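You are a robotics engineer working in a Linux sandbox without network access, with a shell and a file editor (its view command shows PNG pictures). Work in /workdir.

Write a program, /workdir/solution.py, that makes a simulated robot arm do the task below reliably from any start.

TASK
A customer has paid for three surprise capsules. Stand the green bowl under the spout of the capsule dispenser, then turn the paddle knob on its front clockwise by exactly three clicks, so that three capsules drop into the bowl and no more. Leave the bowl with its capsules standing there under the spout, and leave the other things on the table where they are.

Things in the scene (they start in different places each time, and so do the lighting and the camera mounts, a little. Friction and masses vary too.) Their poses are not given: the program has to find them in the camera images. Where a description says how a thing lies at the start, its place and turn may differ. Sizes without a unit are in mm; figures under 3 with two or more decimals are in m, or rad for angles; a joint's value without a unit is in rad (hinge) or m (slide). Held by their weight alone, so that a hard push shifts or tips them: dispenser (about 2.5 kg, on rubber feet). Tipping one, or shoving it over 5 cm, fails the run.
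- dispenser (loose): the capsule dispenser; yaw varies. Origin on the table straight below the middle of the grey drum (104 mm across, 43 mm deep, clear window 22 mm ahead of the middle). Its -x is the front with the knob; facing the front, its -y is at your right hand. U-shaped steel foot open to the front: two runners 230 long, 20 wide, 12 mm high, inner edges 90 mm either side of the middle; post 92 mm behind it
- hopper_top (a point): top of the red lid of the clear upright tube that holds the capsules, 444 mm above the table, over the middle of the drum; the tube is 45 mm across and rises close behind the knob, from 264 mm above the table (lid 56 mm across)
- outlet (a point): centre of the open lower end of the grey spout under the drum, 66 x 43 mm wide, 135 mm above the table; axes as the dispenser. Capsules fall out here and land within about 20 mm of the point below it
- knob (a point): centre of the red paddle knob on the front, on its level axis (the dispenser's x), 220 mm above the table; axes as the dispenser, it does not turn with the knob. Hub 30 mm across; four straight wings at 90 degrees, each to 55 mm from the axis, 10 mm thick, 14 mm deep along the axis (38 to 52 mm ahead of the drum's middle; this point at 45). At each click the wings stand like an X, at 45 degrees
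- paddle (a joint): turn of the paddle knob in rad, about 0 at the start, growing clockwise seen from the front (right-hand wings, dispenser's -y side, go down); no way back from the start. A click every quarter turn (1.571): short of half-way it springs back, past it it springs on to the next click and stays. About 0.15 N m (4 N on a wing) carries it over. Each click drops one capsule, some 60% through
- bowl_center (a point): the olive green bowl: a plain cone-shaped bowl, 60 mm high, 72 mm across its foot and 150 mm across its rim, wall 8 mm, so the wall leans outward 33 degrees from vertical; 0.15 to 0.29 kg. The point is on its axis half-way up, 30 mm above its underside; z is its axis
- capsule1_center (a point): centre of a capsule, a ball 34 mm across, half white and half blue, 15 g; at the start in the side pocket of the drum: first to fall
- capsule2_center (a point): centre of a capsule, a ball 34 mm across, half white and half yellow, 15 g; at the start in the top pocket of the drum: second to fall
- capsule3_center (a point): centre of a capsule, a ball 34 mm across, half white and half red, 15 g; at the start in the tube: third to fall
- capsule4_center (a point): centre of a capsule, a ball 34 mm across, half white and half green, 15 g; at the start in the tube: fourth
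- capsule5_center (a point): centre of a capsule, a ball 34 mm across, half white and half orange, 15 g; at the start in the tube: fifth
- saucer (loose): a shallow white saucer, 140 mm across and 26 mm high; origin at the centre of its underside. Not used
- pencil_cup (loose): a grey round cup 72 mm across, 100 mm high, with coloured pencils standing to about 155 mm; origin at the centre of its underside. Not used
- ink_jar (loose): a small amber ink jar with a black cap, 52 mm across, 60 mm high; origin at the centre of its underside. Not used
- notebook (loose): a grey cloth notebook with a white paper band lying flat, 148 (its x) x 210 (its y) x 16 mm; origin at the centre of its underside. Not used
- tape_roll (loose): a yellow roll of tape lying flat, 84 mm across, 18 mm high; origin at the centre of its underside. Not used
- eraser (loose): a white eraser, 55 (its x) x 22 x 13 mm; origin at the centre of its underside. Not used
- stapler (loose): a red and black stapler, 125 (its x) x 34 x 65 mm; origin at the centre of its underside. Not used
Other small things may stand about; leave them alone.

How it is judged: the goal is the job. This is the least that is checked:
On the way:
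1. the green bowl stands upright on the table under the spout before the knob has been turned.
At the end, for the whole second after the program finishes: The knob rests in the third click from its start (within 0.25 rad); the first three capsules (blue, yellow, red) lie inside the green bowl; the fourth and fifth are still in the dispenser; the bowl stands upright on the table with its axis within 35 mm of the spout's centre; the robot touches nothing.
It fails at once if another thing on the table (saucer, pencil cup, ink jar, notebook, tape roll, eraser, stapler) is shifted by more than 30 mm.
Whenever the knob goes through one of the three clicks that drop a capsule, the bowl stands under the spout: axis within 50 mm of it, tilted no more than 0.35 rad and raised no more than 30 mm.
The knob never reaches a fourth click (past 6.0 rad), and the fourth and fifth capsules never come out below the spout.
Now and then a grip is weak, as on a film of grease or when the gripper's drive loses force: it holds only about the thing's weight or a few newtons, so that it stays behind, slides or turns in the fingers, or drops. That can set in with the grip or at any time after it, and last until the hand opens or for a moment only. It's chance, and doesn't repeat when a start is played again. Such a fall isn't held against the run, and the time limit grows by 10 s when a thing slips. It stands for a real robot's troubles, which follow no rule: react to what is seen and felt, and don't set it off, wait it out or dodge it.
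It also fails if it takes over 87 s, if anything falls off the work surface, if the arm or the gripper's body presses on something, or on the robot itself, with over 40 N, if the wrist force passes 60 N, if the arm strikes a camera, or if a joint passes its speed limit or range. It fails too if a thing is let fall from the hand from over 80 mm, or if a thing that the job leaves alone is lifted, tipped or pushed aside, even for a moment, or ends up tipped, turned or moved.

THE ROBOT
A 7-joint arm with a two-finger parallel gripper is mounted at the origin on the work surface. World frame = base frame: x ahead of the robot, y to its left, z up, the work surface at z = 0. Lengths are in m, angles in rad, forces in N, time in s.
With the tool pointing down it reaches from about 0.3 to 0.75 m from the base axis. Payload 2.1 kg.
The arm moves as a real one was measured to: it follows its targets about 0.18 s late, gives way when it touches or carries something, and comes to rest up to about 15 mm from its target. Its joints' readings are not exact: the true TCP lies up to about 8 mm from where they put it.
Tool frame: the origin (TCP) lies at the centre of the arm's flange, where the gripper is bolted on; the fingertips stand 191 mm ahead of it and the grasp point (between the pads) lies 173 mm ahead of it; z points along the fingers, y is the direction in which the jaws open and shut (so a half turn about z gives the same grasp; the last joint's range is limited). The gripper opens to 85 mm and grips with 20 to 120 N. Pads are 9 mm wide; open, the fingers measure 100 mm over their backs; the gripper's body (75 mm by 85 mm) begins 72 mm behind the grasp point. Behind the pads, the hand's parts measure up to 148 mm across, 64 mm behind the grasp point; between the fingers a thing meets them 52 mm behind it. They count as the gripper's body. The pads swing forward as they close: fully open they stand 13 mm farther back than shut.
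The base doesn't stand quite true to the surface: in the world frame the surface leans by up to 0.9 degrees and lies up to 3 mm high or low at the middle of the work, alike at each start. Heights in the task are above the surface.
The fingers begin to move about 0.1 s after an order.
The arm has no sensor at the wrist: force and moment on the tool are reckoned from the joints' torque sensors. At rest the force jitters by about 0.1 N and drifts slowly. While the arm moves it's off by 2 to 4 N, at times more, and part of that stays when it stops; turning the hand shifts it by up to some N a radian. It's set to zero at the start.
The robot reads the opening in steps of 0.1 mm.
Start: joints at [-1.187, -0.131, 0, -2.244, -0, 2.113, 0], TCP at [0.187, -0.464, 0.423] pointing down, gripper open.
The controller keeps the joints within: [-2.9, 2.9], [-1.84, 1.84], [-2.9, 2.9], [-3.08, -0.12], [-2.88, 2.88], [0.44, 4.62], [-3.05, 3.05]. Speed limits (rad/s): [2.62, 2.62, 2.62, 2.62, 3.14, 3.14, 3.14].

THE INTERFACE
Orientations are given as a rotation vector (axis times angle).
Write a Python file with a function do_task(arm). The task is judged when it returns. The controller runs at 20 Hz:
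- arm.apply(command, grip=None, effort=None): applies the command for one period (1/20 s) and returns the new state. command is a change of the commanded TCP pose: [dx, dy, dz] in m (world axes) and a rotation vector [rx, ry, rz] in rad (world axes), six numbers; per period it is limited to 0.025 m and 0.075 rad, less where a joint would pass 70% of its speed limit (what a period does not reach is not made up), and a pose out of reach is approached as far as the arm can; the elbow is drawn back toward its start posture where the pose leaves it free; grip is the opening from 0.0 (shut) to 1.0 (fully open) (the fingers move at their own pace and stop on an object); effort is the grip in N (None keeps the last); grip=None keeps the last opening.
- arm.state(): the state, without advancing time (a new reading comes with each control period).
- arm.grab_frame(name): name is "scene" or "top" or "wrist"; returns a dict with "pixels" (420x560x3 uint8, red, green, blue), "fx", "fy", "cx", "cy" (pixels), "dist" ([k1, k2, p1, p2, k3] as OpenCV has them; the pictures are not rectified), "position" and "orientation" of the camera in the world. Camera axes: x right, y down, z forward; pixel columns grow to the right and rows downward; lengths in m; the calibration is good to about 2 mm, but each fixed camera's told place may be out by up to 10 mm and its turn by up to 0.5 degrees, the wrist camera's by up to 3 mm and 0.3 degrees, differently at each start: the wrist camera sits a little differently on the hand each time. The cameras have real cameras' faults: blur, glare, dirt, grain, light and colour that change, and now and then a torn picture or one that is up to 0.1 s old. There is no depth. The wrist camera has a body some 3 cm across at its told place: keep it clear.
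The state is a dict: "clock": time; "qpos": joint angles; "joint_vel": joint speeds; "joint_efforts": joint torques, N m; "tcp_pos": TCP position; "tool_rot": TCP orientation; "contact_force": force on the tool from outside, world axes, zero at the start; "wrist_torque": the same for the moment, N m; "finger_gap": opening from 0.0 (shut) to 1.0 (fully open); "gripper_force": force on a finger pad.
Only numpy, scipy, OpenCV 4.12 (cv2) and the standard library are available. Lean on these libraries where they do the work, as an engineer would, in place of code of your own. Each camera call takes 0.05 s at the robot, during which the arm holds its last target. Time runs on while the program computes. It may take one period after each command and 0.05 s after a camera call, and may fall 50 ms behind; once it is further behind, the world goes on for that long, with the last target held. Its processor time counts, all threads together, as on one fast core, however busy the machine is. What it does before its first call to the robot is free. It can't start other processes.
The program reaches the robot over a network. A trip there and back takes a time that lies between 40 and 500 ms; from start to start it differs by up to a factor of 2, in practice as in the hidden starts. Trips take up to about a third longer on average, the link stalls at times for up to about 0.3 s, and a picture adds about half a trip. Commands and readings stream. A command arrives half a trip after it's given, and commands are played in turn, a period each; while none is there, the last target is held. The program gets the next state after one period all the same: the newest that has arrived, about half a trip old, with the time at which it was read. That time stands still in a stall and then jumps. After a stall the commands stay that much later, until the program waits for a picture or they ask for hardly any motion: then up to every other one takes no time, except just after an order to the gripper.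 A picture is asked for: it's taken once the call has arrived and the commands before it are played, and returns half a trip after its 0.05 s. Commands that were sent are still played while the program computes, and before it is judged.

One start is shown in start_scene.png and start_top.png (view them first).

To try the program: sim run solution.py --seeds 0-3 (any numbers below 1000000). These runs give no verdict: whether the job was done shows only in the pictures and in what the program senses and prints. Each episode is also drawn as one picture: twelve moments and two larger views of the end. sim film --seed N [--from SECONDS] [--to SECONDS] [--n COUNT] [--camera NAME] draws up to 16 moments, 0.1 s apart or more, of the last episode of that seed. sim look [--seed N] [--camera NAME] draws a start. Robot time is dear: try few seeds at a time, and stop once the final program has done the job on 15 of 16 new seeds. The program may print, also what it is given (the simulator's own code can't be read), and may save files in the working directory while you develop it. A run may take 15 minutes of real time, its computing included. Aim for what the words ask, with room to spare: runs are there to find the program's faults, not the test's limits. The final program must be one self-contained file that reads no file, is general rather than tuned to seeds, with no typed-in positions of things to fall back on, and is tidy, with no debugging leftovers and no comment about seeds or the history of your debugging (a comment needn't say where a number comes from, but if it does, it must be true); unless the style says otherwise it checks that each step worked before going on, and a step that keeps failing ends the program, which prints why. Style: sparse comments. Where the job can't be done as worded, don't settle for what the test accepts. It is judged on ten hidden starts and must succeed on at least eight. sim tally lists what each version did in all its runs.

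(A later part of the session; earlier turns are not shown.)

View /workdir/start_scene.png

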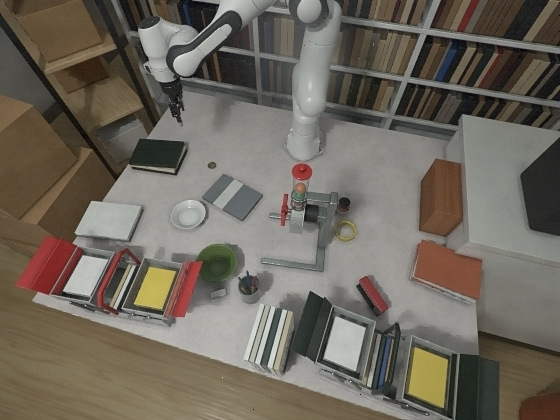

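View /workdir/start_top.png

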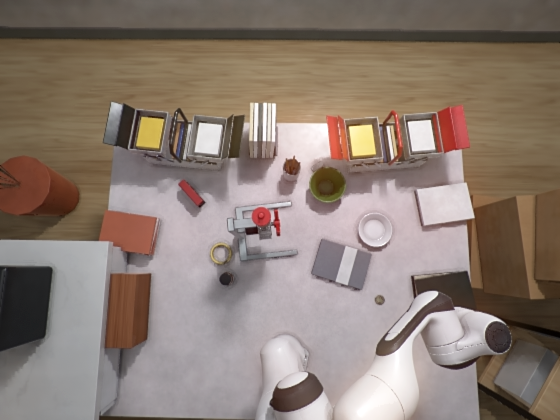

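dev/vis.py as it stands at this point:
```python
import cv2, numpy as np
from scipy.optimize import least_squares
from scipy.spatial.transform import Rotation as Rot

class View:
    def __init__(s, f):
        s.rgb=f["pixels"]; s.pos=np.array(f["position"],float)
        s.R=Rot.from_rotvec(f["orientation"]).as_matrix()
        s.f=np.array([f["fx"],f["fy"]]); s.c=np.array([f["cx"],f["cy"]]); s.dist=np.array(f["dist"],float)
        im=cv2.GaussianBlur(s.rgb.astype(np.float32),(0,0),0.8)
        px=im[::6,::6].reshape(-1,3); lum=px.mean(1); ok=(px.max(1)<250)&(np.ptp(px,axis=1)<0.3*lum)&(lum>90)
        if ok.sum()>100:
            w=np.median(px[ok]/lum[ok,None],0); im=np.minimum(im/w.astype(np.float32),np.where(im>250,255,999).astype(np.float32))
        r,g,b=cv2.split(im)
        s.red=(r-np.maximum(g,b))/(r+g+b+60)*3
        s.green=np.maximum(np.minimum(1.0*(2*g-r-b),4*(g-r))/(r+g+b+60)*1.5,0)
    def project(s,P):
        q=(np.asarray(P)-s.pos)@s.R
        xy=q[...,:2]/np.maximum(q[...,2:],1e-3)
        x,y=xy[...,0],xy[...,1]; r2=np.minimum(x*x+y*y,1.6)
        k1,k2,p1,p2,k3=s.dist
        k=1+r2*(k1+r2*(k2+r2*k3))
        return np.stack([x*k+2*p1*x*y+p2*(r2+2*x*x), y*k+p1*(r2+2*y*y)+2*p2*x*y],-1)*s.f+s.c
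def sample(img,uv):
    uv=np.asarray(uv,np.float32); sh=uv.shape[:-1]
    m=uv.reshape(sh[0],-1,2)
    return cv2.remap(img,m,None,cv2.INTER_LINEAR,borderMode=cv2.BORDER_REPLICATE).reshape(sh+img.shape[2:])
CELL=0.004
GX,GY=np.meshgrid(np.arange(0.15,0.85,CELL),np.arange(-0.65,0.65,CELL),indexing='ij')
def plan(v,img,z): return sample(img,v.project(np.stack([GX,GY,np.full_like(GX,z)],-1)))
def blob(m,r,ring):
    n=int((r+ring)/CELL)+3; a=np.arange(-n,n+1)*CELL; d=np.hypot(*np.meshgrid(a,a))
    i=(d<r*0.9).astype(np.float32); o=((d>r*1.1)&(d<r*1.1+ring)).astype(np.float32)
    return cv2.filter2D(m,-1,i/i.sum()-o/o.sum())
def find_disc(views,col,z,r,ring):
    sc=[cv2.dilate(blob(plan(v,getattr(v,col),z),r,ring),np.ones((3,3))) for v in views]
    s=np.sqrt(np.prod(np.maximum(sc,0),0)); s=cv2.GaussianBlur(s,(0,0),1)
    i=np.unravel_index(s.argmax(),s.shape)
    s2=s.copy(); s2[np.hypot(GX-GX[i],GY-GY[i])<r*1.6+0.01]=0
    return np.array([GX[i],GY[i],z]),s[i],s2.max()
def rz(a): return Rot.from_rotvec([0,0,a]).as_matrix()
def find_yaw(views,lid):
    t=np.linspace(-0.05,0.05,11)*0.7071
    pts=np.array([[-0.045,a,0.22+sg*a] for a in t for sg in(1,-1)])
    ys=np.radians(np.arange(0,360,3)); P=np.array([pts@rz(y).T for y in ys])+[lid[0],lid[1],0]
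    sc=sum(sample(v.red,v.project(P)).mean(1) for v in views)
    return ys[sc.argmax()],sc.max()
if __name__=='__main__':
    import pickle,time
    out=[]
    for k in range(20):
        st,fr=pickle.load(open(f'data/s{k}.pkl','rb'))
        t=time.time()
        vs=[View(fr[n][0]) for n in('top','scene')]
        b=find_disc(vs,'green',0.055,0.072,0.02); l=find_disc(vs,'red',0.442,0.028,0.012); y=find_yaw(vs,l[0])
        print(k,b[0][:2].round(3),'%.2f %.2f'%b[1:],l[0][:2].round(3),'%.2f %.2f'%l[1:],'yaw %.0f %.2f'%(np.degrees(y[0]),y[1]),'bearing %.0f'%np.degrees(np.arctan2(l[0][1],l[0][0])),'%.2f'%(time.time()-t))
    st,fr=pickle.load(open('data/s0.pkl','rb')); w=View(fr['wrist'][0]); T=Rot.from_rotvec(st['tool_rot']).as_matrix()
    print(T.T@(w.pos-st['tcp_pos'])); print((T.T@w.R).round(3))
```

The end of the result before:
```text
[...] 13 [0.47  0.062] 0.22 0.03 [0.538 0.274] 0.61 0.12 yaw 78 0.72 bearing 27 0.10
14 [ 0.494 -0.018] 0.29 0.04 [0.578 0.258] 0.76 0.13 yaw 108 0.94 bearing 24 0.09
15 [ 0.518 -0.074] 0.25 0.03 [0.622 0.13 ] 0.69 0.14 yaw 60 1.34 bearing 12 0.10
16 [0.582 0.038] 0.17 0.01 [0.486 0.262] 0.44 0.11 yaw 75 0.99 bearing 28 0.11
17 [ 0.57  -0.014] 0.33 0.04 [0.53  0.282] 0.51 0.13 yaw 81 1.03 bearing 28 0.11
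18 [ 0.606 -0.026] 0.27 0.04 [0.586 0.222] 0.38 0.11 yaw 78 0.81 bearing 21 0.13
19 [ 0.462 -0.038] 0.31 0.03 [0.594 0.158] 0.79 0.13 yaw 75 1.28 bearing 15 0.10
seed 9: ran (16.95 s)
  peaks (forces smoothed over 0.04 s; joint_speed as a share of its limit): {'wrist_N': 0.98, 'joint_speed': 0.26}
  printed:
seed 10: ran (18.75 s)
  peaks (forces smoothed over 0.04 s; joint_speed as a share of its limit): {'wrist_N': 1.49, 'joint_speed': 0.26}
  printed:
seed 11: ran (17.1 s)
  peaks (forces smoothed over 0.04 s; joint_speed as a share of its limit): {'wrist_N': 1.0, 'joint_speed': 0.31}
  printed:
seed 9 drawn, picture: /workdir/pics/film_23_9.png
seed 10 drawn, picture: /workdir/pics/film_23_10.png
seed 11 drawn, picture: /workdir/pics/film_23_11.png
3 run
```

```bash
cd /workdir; python3 - <<'E'
import pickle,cv2,numpy as np
from scipy.spatial.transform import Rotation as Rot
rows=[]
for k in (9,10,11):
    fr,frames,log,e=pickle.load(open(f'data/w{k}.pkl','rb'))
    rows.append(np.hstack([f['pixels'][...,::-1] for n,f,s in frames]))
cv2.imwrite('pics/m.png',np.vstack(rows))
np.set_printoptions(precision=1,suppress=True,linewidth=200)
fr,frames,log,e=pickle.load(open(f'data/w9.pkl','rb'))
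for i,(p,R,s) in enumerate(log):
    if i%3==0: print(i,'%.2f'%s['clock'],p*1000,(s['tcp_pos']-p)*1000,np.degrees(Rot.from_matrix(Rot.from_rotvec(s['tool_rot']).as_matrix()@R.T).as_rotvec()),s['contact_force'],'%.2f'%s['finger_gap'])
E
python3 -c "import matplotlib; print(matplotlib.__version__)"
```

View /workdir/pics/m.png

```text
0 0.45 [ 187.6 -463.4  423.5] [-0.3 -0.3  0.1] [-0.   0.  -0.1] [-0.3 -0.3  0.1] 1.00
3 0.59 [ 192.1 -459.5  422.6] [-4.9 -4.1  1.1] [-0.4  0.2 -0.8] [-0.5 -0.2  0.1] 1.00
6 0.72 [ 201.6 -451.5  420.5] [-14.1 -12.1   3.1] [-1.1  0.7 -2.5] [-0.7 -0.7 -0.3] 1.00
9 0.89 [ 215.5 -439.6  417.4] [-23.7 -22.2   6.1] [-2.2  1.5 -4.3] [-1.   0.2 -0.2] 1.00
12 1.04 [ 233.1 -424.6  413.6] [-32.  -32.4   8.6] [-3.3  2.4 -6.3] [ 0.5 -0.9 -0.9] 1.00
15 1.19 [ 254.  -406.8  409. ] [-37.9 -40.6   9.2] [-3.9  3.  -8.1] [-2.1 -0.  -0.8] 1.00
18 1.34 [ 277.6 -386.7  403.8] [-42.2 -47.2   9. ] [-4.3  3.5 -9.4] [-0.2  0.4 -1.5] 1.00
21 1.49 [ 303.3 -364.8  398.2] [-46.1 -51.8   9.6] [ -4.7   3.8 -10.4] [-1.  -1.2 -1.4] 1.00
24 1.63 [ 330.5 -341.6  392.2] [-50.8 -55.7  10.9] [ -5.1   4.1 -11.3] [ 0.  -0.4 -2.2] 1.00
27 1.79 [ 358.6 -317.6  386. ] [-52.2 -55.4  12.2] [ -5.4   4.1 -11.6] [-0.7  0.2 -1.4] 1.00
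30 1.94 [ 387.1 -293.3  379.8] [-55.1 -53.9  14.9] [ -5.7   4.1 -11.9] [-0.9 -0.7 -2.1] 1.00
33 2.09 [ 415.5 -269.2  373.6] [-57.8 -51.   17.8] [ -6.1   4.  -12. ] [-0.  -0.2 -0.5] 1.00
36 2.24 [ 443.  -245.7  367.5] [-60.9 -46.9  17.1] [ -6.2   3.9 -11.9] [-1.5  1.1  0. ] 1.00
39 2.39 [ 469.3 -223.3  361.8] [-63.1 -42.5  14.8] [ -6.2   3.9 -11.5] [-0.1  0.7 -1.1] 1.00
42 2.54 [ 493.6 -202.6  356.5] [-61.8 -39.3  14. ] [ -6.3   3.6 -11. ] [-1.2  0.6 -0.3] 1.00
45 2.69 [ 515.5 -183.9  351.7] [-58.3 -35.8  13.3] [ -6.1   3.3 -10.3] [-1.2  0.3 -0.2] 1.00
48 2.85 [ 534.3 -167.9  347.5] [-51.8 -30.2  11.9] [-5.6  2.9 -9. ] [-0.3  1.4 -1.4] 1.00
51 2.99 [ 549.5 -154.9  344.2] [-46.4 -25.8  10.6] [-5.3  2.6 -8. ] [ 0.7  1.8 -0.6] 1.00
54 3.14 [ 560.5 -145.6  341.8] [-38.2 -19.4   8.5] [-4.6  2.2 -6.5] [-0.9  1.3 -1.4] 1.00
57 3.29 [ 566.8 -140.2  340.4] [-28.5 -12.1   6.1] [-3.9  1.8 -4.8] [-2.4  0.9 -1.5] 1.00
60 3.44 [ 568.  -139.2  340.1] [-17.6  -4.    3.4] [-3.1  1.2 -2.9] [ 0.4  1.9 -1.7] 1.00
63 3.58 [ 568.  -139.2  340.1] [-10.    1.    1.4] [-2.5  0.9 -1.7] [-0.5  1.5 -0.1] 1.00
66 3.74 [ 568.  -139.2  340.1] [-6.2  2.7  0.5] [-2.2  0.7 -1.1] [-1.1  0.5 -0.5] 1.00
69 3.89 [ 568.  -139.2  340.1] [-5.4  2.6  0.7] [-2.1  0.7 -1. ] [-0.1  0.  -1.6] 1.00
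72 4.04 [ 568.  -139.2  340.1] [-5.2  2.5  1. ] [-2.   0.6 -1. ] [-0.3  1.7 -1.2] 1.00
75 4.44 [ 568.7 -135.9  341.7] [-5.8 -0.7 -0.7] [-2.2  0.6 -1.3] [-0.7  2.1 -1.1] 1.00
78 4.59 [ 572.3 -120.6  349. ] [ -9.3 -15.9  -8. ] [-3.2  0.4 -2.8] [-1.1  1.7 -0.5] 1.00
81 4.74 [577.9 -95.9 360.9] [-14.  -37.  -18.6] [-4.3  0.2 -4.9] [-1.4 -0.1 -0. ] 1.00
84 4.90 [585.  -65.3 375.6] [-16.8 -53.3 -27.8] [-5.   0.1 -6.4] [-1.4  1.3 -0.2] 1.00
87 5.04 [592.5 -32.3 391.4] [-17.9 -63.8 -34.5] [-5.6 -0.1 -7.3] [-1.3  0.6 -1.9] 1.00
90 5.19 [599.8  -0.5 406.7] [-17.7 -65.  -36.4] [-5.6 -0.5 -7.1] [-1.9  0.1 -0.7] 1.00
93 5.33 [606.   26.6 419.7] [-17.6 -60.5 -33.9] [-5.4 -1.  -6.3] [-1.3  0.9 -1.2] 1.00
96 5.49 [610.4  45.5 428.7] [-16.9 -45.5 -24.5] [-4.6 -1.5 -4.5] [-1.5  1.7 -1. ] 1.00
99 5.64 [612.   52.6 432.1] [-15.1 -25.5 -12.1] [-3.6 -1.7 -2.4] [-0.4  1.5 -0.1] 1.00
102 5.79 [612.   52.6 432.1] [-11.5  -6.9  -2.1] [-2.5 -1.6 -0.5] [-1.2  1.2  0.2] 1.00
105 5.93 [612.   52.6 432.1] [-8.8  0.1  0.8] [-2.1 -1.6  0.3] [-1.5  2.  -0.6] 1.00
108 6.09 [612.   52.6 432.1] [-6.9  0.1 -0.4] [-1.8 -1.4  0.5] [-1.6  2.   0.4] 1.00
111 6.24 [612.   52.6 432.1] [-6.  -0.7 -1.5] [-1.7 -1.2  0.4] [-1.1  1.  -1. ] 1.00
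114 6.62 [612.   52.5 432.1] [-5.6 -1.  -1.2] [-1.6 -1.2  0.4] [-1.1  1.1 -0.8] 1.00
117 6.78 [612.1  52.3 431.3] [-5.6 -0.6 -0.4] [-1.3 -2.3  1.3] [-1.  1. -1.] 1.00
120 6.93 [612.3  51.7 429.6] [-5.8 -0.2  1.1] [-0.8 -4.3  3.2] [-0.9  0.6 -0.8] 1.00
123 7.08 [612.6  51.  427.1] [-6.3 -0.   3. ] [-0.3 -6.5  5.1] [-0.6  1.1 -0.6] 1.00
126 7.23 [612.9  50.  424.1] [-6.9  0.2  4.6] [ 0.2 -8.4  6.8] [-1.1  1.7 -1.6] 1.00
129 7.38 [613.3  48.9 420.5] [-7.4  0.5  5.7] [  0.6 -10.1   8.3] [-1.5  0.2 -0.3] 1.00
132 7.53 [613.8  47.6 416.5] [-7.6  0.8  6.5] [  1.  -11.4   9.4] [-0.8  1.5  0.6] 1.00
135 7.68 [614.3  46.3 412.3] [-7.7  0.9  7.1] [  1.3 -12.5  10.4] [-0.3  1.9 -0.1] 1.00
138 7.84 [614.8  44.9 407.9] [-7.8  1.   7.4] [  1.5 -13.   10.8] [-0.5  0.3 -1. ] 1.00
141 7.97 [615.3  43.5 403.4] [-7.9  1.2  8.1] [  1.7 -14.   11.7] [-0.8  1.1 -0.6] 1.00
144 8.14 [615.8  42.1 399. ] [-7.8  1.   7.6] [  1.6 -13.4  11.1] [-1.3  1.4 -0.1] 1.00
147 8.28 [616.3  40.8 394.9] [-7.7  1.   7.5] [  1.6 -13.4  11.1] [ 0.   0.6 -2.2] 1.00
150 8.43 [616.7  39.6 391. ] [-7.4  0.9  7.1] [  1.5 -12.7  10.5] [-0.8  0.8 -1.5] 1.00
153 8.58 [617.1  38.5 387.6] [-6.9  0.7  6.6] [  1.2 -11.8   9.6] [-0.1  1.3 -1. ] 1.00
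156 8.72 [617.4  37.6 384.7] [-6.3  0.5  6. ] [  1.  -10.7   8.7] [ 0.2  0.5 -1.5] 1.00
159 8.88 [617.7  37.  382.5] [-5.6  0.2  4.9] [ 0.5 -8.7  7.1] [ 0.8  0.2 -2.4] 1.00
162 9.04 [617.8  36.5 381.1] [-5.1 -0.3  3.6] [ 0.  -6.5  5.2] [-0.9 -1.3 -2.6] 1.00
165 9.18 [617.9  36.4 380.6] [-4.6 -0.5  2.3] [-0.5 -4.3  3.5] [-0.5 -0.2 -0.5] 1.00
168 9.33 [617.9  36.4 380.6] [-4.4 -0.4  1.1] [-0.9 -2.2  1.9] [-0.7  1.3 -2.9] 1.00
171 9.49 [617.9  36.4 380.6] [-4.3 -0.4  0.6] [-1.2 -1.3  1.2] [ 0.1 -0.4 -2.4] 0.89
174 9.63 [617.9  36.4 380.6] [-4.3 -0.4  0.6] [-1.3 -1.   1. ] [-0.3 -1.1 -2.2] 0.64
177 9.78 [617.9  36.4 380.6] [-4.3 -0.4  0.6] [-1.4 -0.9  0.9] [-0.9 -0.9 -1.7] 0.38
180 10.18 [617.5  37.4 379.8] [-3.9 -1.4  1.4] [-1.4 -0.8  0.8] [-0.7 -0.9 -1.9] 0.00
183 10.32 [613.2  49.2 371. ] [  0.4 -13.2  10.2] [-1.4 -0.8  0.8] [-0.7 -0.9 -1.9] 0.00
186 10.47 [608.1  63.3 360.6] [  5.5 -25.3  20.1] [-1.3 -0.8  1. ] [-1.2 -0.8 -2.3] 0.00
189 10.62 [606.7  67.1 357.7] [  6.7 -20.9  17.8] [-1.2 -0.8  1.2] [-0.4 -1.4 -2.7] 0.00
192 10.78 [606.7  67.1 357.7] [ 4.  -7.2  7.3] [-1.1 -0.5  1.2] [-0.4 -0.5 -2.3] 0.00
195 10.93 [606.7  67.1 357.7] [ 2.  -0.5  2. ] [-1.1 -0.3  1.4] [-0.6  0.3 -2.9] 0.00
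198 11.07 [606.7  67.1 357.7] [ 1.9 -0.2  1.5] [-1.1 -0.3  1.3] [-0.4 -0.4 -2.6] 0.00
201 11.22 [606.7  67.1 357.7] [ 2.  -0.2  1.5] [-1.2 -0.3  1.3] [-0.6 -0.6 -2.1] 0.00
204 11.62 [606.7  67.1 360.7] [ 2.  -0.2 -1.5] [-1.2 -0.3  1.3] [-0.7 -0.6 -2. ] 0.00
207 11.77 [606.7  67.1 360.7] [ 2.  -0.2 -1.5] [-1.2 -0.3  1.3] [-0.8 -0.8 -2.1] 0.00
210 11.92 [606.7  67.1 360.7] [ 2.1 -0.2 -1.5] [-1.2 -0.3  1.3] [-0.8 -1.  -2.3] 0.00
213 12.07 [606.7  67.1 363.7] [ 2.1 -0.2 -4.5] [-1.2 -0.3  1.3] [-0.8 -1.1 -2.3] 0.00
216 12.21 [606.7  67.1 363.7] [ 2.1 -0.2 -4.5] [-1.2 -0.3  1.3] [-0.7 -1.  -2.1] 0.00
219 12.36 [606.7  67.1 363.7] [ 2.1 -0.1 -4.4] [-1.1 -0.3  1.3] [-0.6 -0.8 -2. ] 0.00
222 12.52 [606.7  67.1 363.7] [ 2.   0.1 -4.3] [-1.1 -0.3  1.3] [-0.7 -1.2 -1.7] 0.00
225 12.67 [606.7  67.1 360.7] [ 2.   0.1 -1.2] [-1.1 -0.4  1.3] [-0.6 -1.2 -1.5] 0.00
228 12.82 [606.7  67.1 360.7] [ 2.   0.  -1.2] [-1.1 -0.4  1.3] [-1.  -1.4 -1.5] 0.00
231 12.97 [606.7  67.1 360.7] [ 2.1 -0.  -1.2] [-1.1 -0.4  1.3] [-0.8 -1.6 -1.4] 0.00
234 13.12 [606.7  67.1 357.7] [ 2.  -0.1  1.8] [-1.1 -0.4  1.3] [-0.7 -1.6 -1.5] 0.00
237 13.26 [606.7  67.1 357.7] [ 2.1 -0.1  1.9] [-1.1 -0.4  1.3] [-0.7 -2.1 -1.9] 0.00
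240 13.42 [606.7  67.1 357.7] [ 2.2 -0.1  1.9] [-1.1 -0.4  1.2] [-1.6 -1.7 -1.9] 0.00
243 13.57 [609.7  67.1 357.7] [-0.8 -0.1  1.9] [-1.1 -0.4  1.2] [-1.4 -1.7 -2.2] 0.00
246 13.72 [609.7  67.1 357.7] [-0.8 -0.1  2. ] [-1.1 -0.4  1.2] [-1.4 -1.8 -2.5] 0.00
249 13.87 [609.7  67.1 357.7] [-0.6 -0.2  2. ] [-1.1 -0.5  1.2] [-0.9 -1.5 -2.5] 0.00
252 14.01 [609.7  67.1 357.7] [-0.5 -0.2  2.1] [-1.1 -0.5  1.1] [-1.  -1.5 -2.6] 0.00
255 14.17 [612.7  67.1 357.7] [-3.5 -0.2  2.1] [-1.1 -0.5  1.1] [-0.8 -1.5 -2.8] 0.00
258 14.32 [612.7  67.1 357.7] [-3.4 -0.3  2.1] [-1.1 -0.6  1.1] [ 0.1 -1.2 -3.5] 0.00
261 14.47 [612.7  67.1 357.7] [-3.2 -0.3  2. ] [-1.1 -0.6  1.1] [ 0.1 -1.8 -3.4] 0.00
264 14.62 [612.7  64.1 357.7] [-3.2  2.7  1.9] [-1.1 -0.6  1. ] [ 0.2 -1.8 -3.2] 0.00
267 14.77 [612.7  64.1 357.7] [-3.1  2.5  1.9] [-1.1 -0.6  1. ] [-0.1 -1.3 -2.6] 0.00
270 14.92 [612.7  64.1 357.7] [-2.9  0.7  1.9] [-1.1 -0.6  0.8] [ 0.2 -0.3 -2.5] 0.00
273 15.07 [612.7  61.1 357.7] [-2.8  2.6  1.9] [-1.1 -0.6  0.7] [-0.5 -0.2 -2. ] 0.00
276 15.22 [612.7  61.1 357.7] [-2.8  2.7  1.9] [-1.  -0.6  0.8] [-0.2 -0.1 -1.5] 0.00
279 15.38 [612.7  61.1 357.7] [-2.7  1.5  1.9] [-1.  -0.6  0.6] [-0.5 -0.2 -2.2] 0.00
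282 15.52 [612.7  61.1 357.7] [-2.6  0.1  1.9] [-1.  -0.6  0.5] [-0.2 -1.  -1.8] 0.00
Traceback (most recent call last):
  File "<string>", line 1, in <module>
    import matplotlib; print(matplotlib.__version__)
    ^^^^^^^^^^^^^^^^^
ModuleNotFoundError: No module named 'matplotlib'
```

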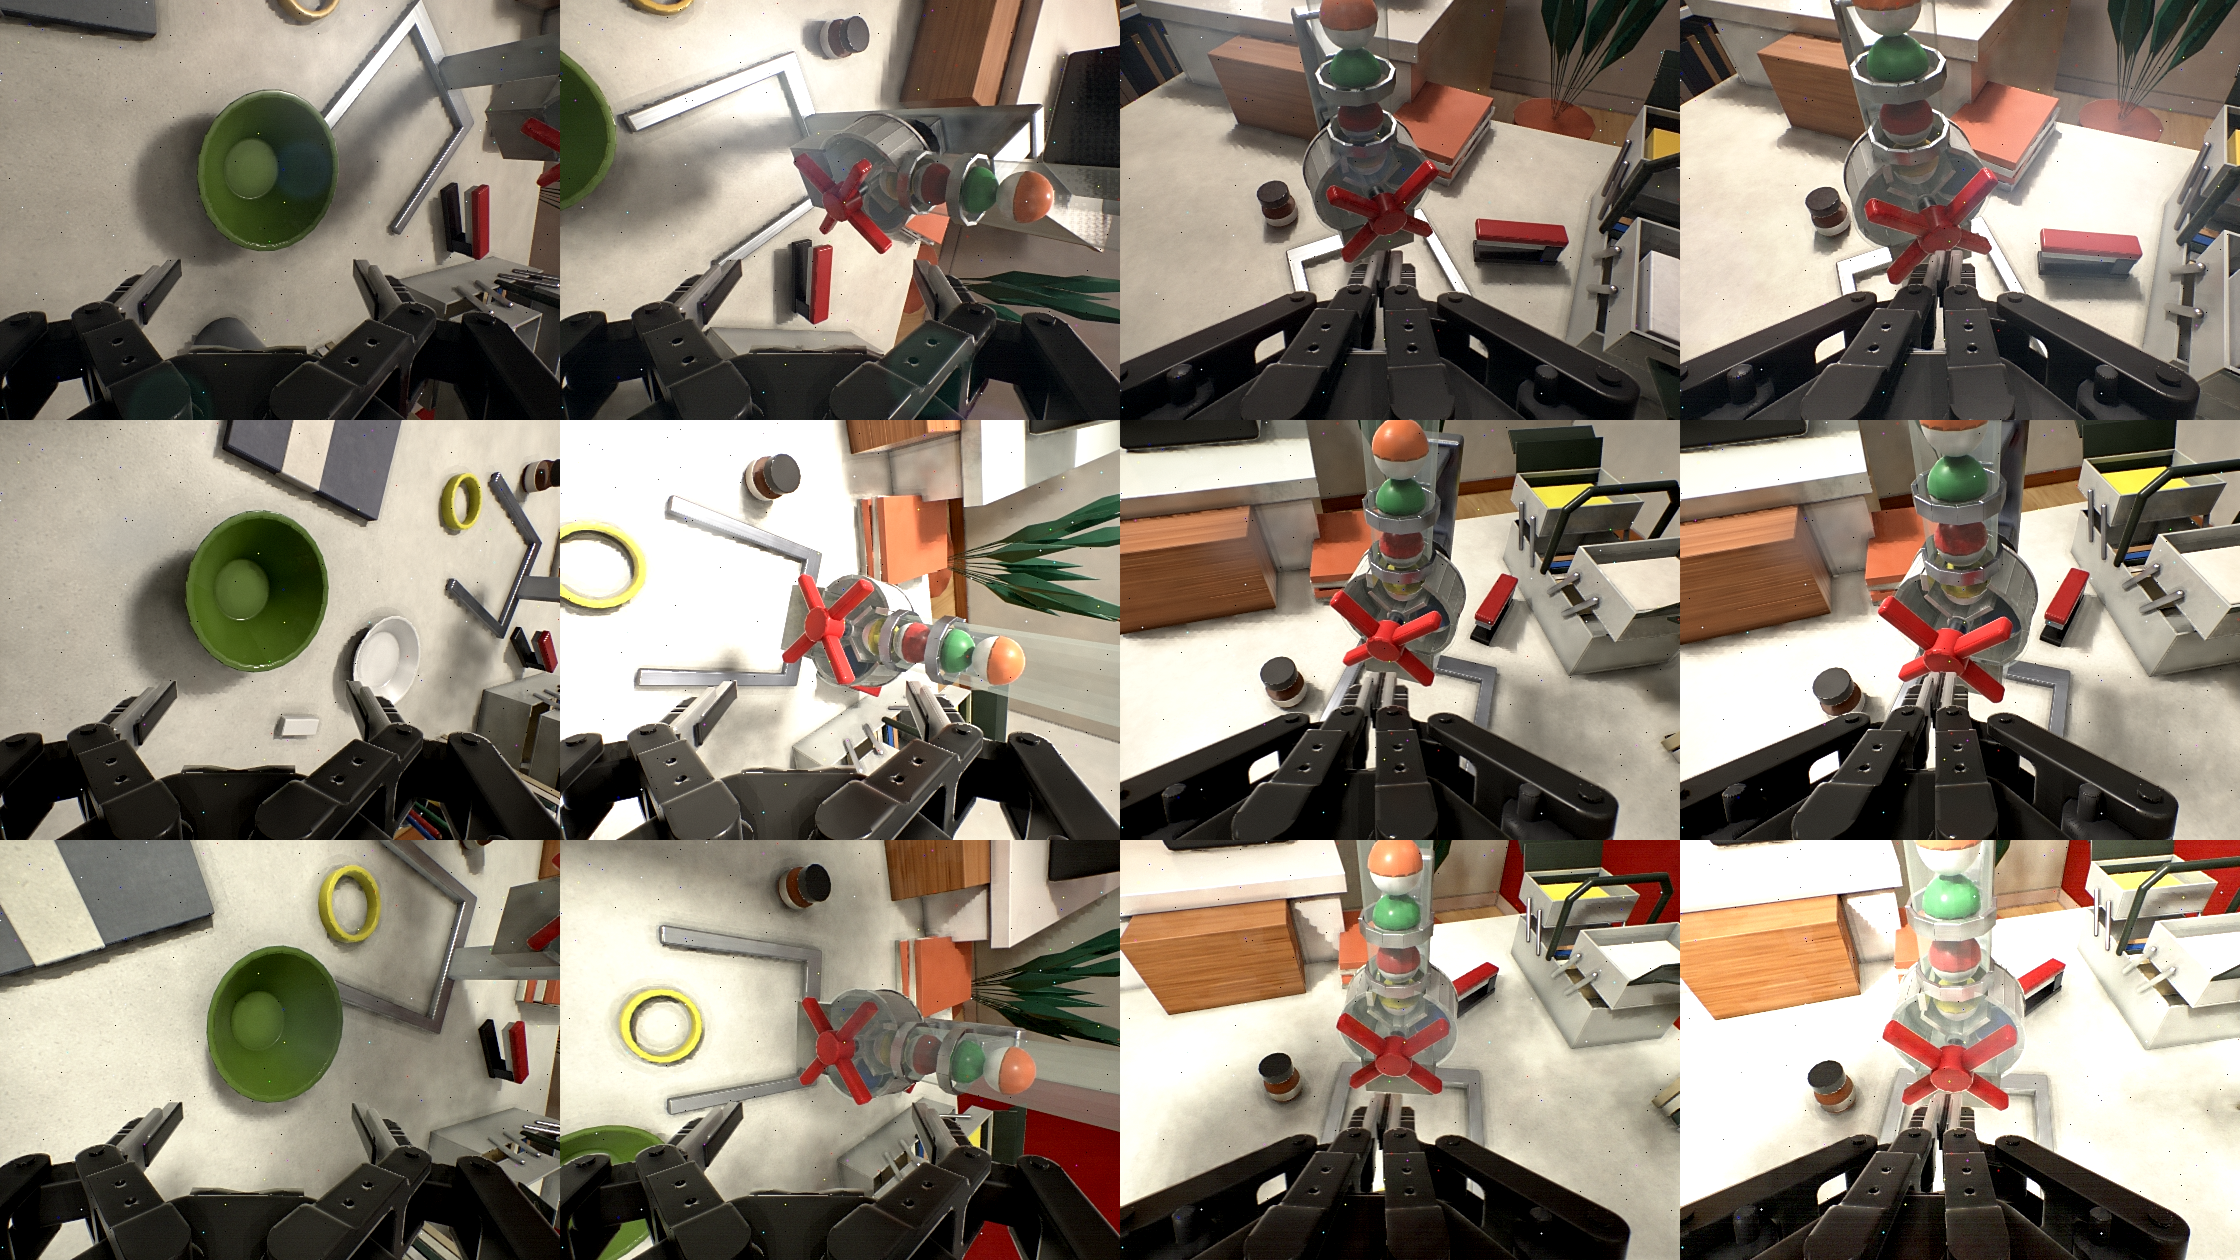

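```bash
cd /workdir; cat > dev/fit.py <<'E'
import sys; sys.path.insert(0,'/workdir/dev')
from vis import *
def ring(r,z,n=32):
    a=np.linspace(0,2*np.pi,n,endpoint=False); return np.c_[r*np.cos(a),r*np.sin(a),np.full(n,z)]
def box(x,y,z): return np.array([[a,b,c] for a in x for b in y for c in z])
def rx(a): return Rot.from_rotvec([a,0,0]).as_matrix()
BOWL=[np.vstack([ring(.075,.058,48),ring(.036,0)])]
KNOB=[box((-.007,.007),(-.005,.005),(-.054,.054))@rx(a).T for a in(np.pi/4,-np.pi/4)]+[np.vstack([ring(.015,z,16) for z in(-.009,.008)])[:,::-1]]
def inside(poly,uv,m):
    e=np.roll(poly,-1,0)-poly; n=np.c_[e[:,1],-e[:,0]]/np.linalg.norm(e,axis=1)[:,None]
    return (((uv[:,None]-poly)*n).sum(-1)<m).all(1)
def hull(uv): return cv2.convexHull(uv.astype(np.float32),returnPoints=False).ravel()
def outline(v,parts,p,R,hidden=()):
    uvs=[v.project(q@R.T+p) for q in parts]; hs=[hull(u) for u in uvs]; P,N=[],[]
    for k,(q,u,h) in enumerate(zip(parts,uvs,hs)):
        h=np.r_[h,h[0]]; d=np.diff(u[h],axis=0); L=np.linalg.norm(d,axis=1); s=np.r_[0,np.cumsum(L)]
        t=np.linspace(0,s[-1],int(np.clip(s[-1]/2.5,20,200)),endpoint=False); i=np.searchsorted(s,t,'right')-1
        pts=q[h[i]]+((t-s[i])/L[i])[:,None]*(q[h[i+1]]-q[h[i]]); n=np.c_[d[i,1],-d[i,0]]/L[i,None]
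        uv=v.project(pts@R.T+p); ok=(uv>4).all(1)&(uv<[555,415]).all(1)
        for j in range(len(parts)):
            if j!=k: ok&=~inside(uvs[j][hs[j]],uv,2)
        for o in hidden:
            o=v.project(o); ok&=~inside(o[hull(o)],uv,3)
        P.append(pts[ok]);N.append(n[ok])
    return np.vstack(P),np.vstack(N)
def fit(v,img,parts,p0,R0,sig,reach=(20,10,5,3,3),hidden=(),bias=0.3):
    x=np.zeros(7); sig=np.r_[sig,bias]
    pose=lambda x:(p0+x[:3],Rot.from_rotvec(x[3:6]).as_matrix()@R0)
    for L in reach:
        p,R=pose(x); P,N=outline(v,parts,p,R,hidden); uv=v.project(P@R.T+p)
        t=np.arange(-L-1.5,L+1.6,.5); prof=sample(img,uv[:,None]+t[:,None]*N[:,None])
        g=prof[:,:-4]-prof[:,4:]; t=t[2:-2]
        i=(g*(1-0.3*(t/L)**2))[:,1:-1].argmax(1)+1; k=np.arange(len(i)); a,b,c=g[k,i-1],g[k,i],g[k,i+1]
        off=t[i]+0.25*np.clip((c-a)/np.maximum(2*b-a-c,1e-6),-1,1)
        w=np.clip(b/max(0.6*np.percentile(b,70),1e-6),0,1); tgt=uv+off[:,None]*N
        for _ in range(4):
            def res(x):
                p,R=pose(x); return ((v.project(P@R.T+p)-tgt)*N).sum(1)+x[6]
            r=res(x); J=np.stack([(res(x+d)-r)/1e-5 for d in np.eye(7)*1e-5],1)
            W=w**2/(1+(r/max(L/4,.8))**2)/2.0**2
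            x=x-np.linalg.solve(J.T@(J*W[:,None])+np.diag(sig**-2.),J.T@(W*r)+x/sig**2)
    r=res(x)
    return *pose(x),np.mean((np.abs(r)<1.5)&(w>.4)),x[6],tgt
def lin(v,kind):
    r,g,b=cv2.split(cv2.GaussianBlur(cv2.medianBlur(v.rgb,3).astype(np.float32),(0,0),.7))
    return r-np.maximum(g,b) if kind=='r' else np.maximum(np.minimum(2*g-r-b,4*(g-r)),0)
def draw(v,parts,p,R,tgt,z=3):
    P,N=outline(v,parts,p,R); uv=v.project(P@R.T+p); c=uv.mean(0).astype(int); h=90
    im=cv2.copyMakeBorder(v.rgb[...,::-1],h,h,h,h,0)[c[1]:c[1]+2*h,c[0]:c[0]+2*h]; im=cv2.resize(im,None,fx=z,fy=z,interpolation=cv2.INTER_CUBIC)
    for u in uv: cv2.circle(im,tuple(np.round((u-c+h+.5)*z-.5).astype(int)),1,(255,255,0),-1)
    return im
if __name__=='__main__':
    import pickle,time
    np.set_printoptions(precision=1,suppress=True); rows=[]
    for k in(9,10,11):
        fr,frames,log,(b,l,yaw)=pickle.load(open(f'data/w{k}.pkl','rb')); row=[]
        print(k,b*1000,l*1000,np.degrees(yaw))
        for n,f,s in frames:
            v=View(f); t=time.time()
            if n=='bowl': parts=BOWL; p,R,q,bi,tgt=fit(v,lin(v,'g'),BOWL,b-[0,0,.055],np.eye(3),[.02,.02,.01,.1,.1,.01])
            else:
                parts=KNOB; R=rz(yaw); p,R,q,bi,tgt=fit(v,v.red,KNOB,np.r_[l[:2],.22]-R[:,0]*.045,R,[.02,.02,.02,.01,.01,.1]); p,R,q,bi,tgt=fit(v,lin(v,'r'),KNOB,p,R,[.02,.02,.02,.02,.02,.1],(4,3,3))
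            print(' ',n,p*1000,(p+R[:,0]*.045)*1000,Rot.from_matrix(R).as_euler('xyz',True),'%.2f %.2f %.2f'%(q,bi,time.time()-t)); row.append(draw(v,parts,p,R,tgt))
        rows.append(np.hstack(row))
    cv2.imwrite('pics/m.png',np.vstack(rows))
E
python3 dev/fit.py
cat > dev/tall.py <<'E'
import sys; sys.path.insert(0,'/workdir/dev')
from vis import *
import pickle
ims=[]
for k in range(20):
    st,fr=pickle.load(open(f'data/s{k}.pkl','rb')); vs=[View(fr[n][0]) for n in('top','scene')]
    sc=[]
    for v in vs:
        g=np.log(cv2.GaussianBlur(v.rgb.min(2).astype(np.float32),(0,0),.8)+20)
        m=plan(v,g,0.09); m=cv2.blur(m,(3,3))
        core=cv2.GaussianBlur(m,(0,0),3.5)
        rg=[np.roll(cv2.blur(m,(4,4)),(int(round(15*np.cos(a))),int(round(15*np.sin(a)))),(0,1)) for a in np.arange(12)*np.pi/6]
        sc.append(cv2.dilate(np.maximum(np.sort(rg,0)[3]-core,0),np.ones((3,3))))
    s=np.sqrt(sc[0]*sc[1]); im=plan(vs[0],vs[0].rgb,0.09)[...,::-1].copy()
    pk=(s==cv2.dilate(s,np.ones((21,21))))&(s>.12)
    im=cv2.resize(im[::-1,::-1],None,fx=1.5,fy=1.5)
    for i,j in zip(*np.nonzero(pk[::-1,::-1])):
        cv2.circle(im,(int(j*1.5),int(i*1.5)),13,(0,0,255),1); cv2.putText(im,'%.2f'%s[::-1,::-1][i,j],(int(j*1.5)+12,int(i*1.5)+10),0,.45,(255,0,0),1)
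    ims.append(im)
cv2.imwrite('pics/m0.png',np.vstack([np.hstack(ims[i:i+4]) for i in range(0,20,4)]))
E
python3 dev/tall.py
```

View /workdir/pics/m.png

View /workdir/pics/m0.png

```text
9 [538.  46.  55.] [506. 282. 442.] 138.0
  bowl [535.7  38.6  -7.4] [580.7  38.6  -7.4] [-0.4 -0.  -0. ] 0.98 -0.02 0.04
  disp [527.7 248.2 214.1] [495.9 280.  213.2] [  0.7   1.1 135. ] 0.71 -0.50 0.07
  knob [526.  250.2 209. ] [495.3 283.1 208.2] [  0.2   1.1 133. ] 0.80 -0.66 0.07
  knob2 [526.2 249.3 210.1] [495.9 282.7 209.5] [ -0.1   0.8 132.2] 0.62 -0.70 0.08
10 [ 478. -246.   55.] [482. 270. 442.] 54.0
  bowl [ 475.4 -260.2   -7.9] [ 520.4 -260.2   -7.9] [-1.5 -0.  -0. ] 1.00 -0.02 0.04
  disp [453.8 230.2 213. ] [476.7 268.9 212.2] [ 0.1  1.  59.5] 0.96 -0.72 0.07
  knob [449.1 232.7 213.5] [472.4 271.3 213. ] [-0.2  0.5 58.9] 0.61 -0.58 0.07
  knob2 [449.6 233.7 213.8] [472.9 272.2 213.6] [-0.4  0.3 58.8] 0.54 -0.50 0.08
11 [494. -50.  55.] [414. 190. 442.] 75.0
  bowl [504.1 -50.5  -5.8] [549.1 -50.5  -5.6] [-0.7 -0.2  0. ] 1.00 -0.02 0.04
  disp [405.3 150.8 214.9] [419.2 193.6 214.3] [-0.2  0.8 71.9] 0.70 -0.58 0.07
  knob [402.4 150.3 210.8] [417.  192.9 210.1] [-0.7  1.  71.1] 0.62 -0.59 0.07
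  knob2 [402.7 150.7 211.6] [417.1 193.3 211. ] [-0.8  0.8 71.2] 0.61 -0.56 0.10
```

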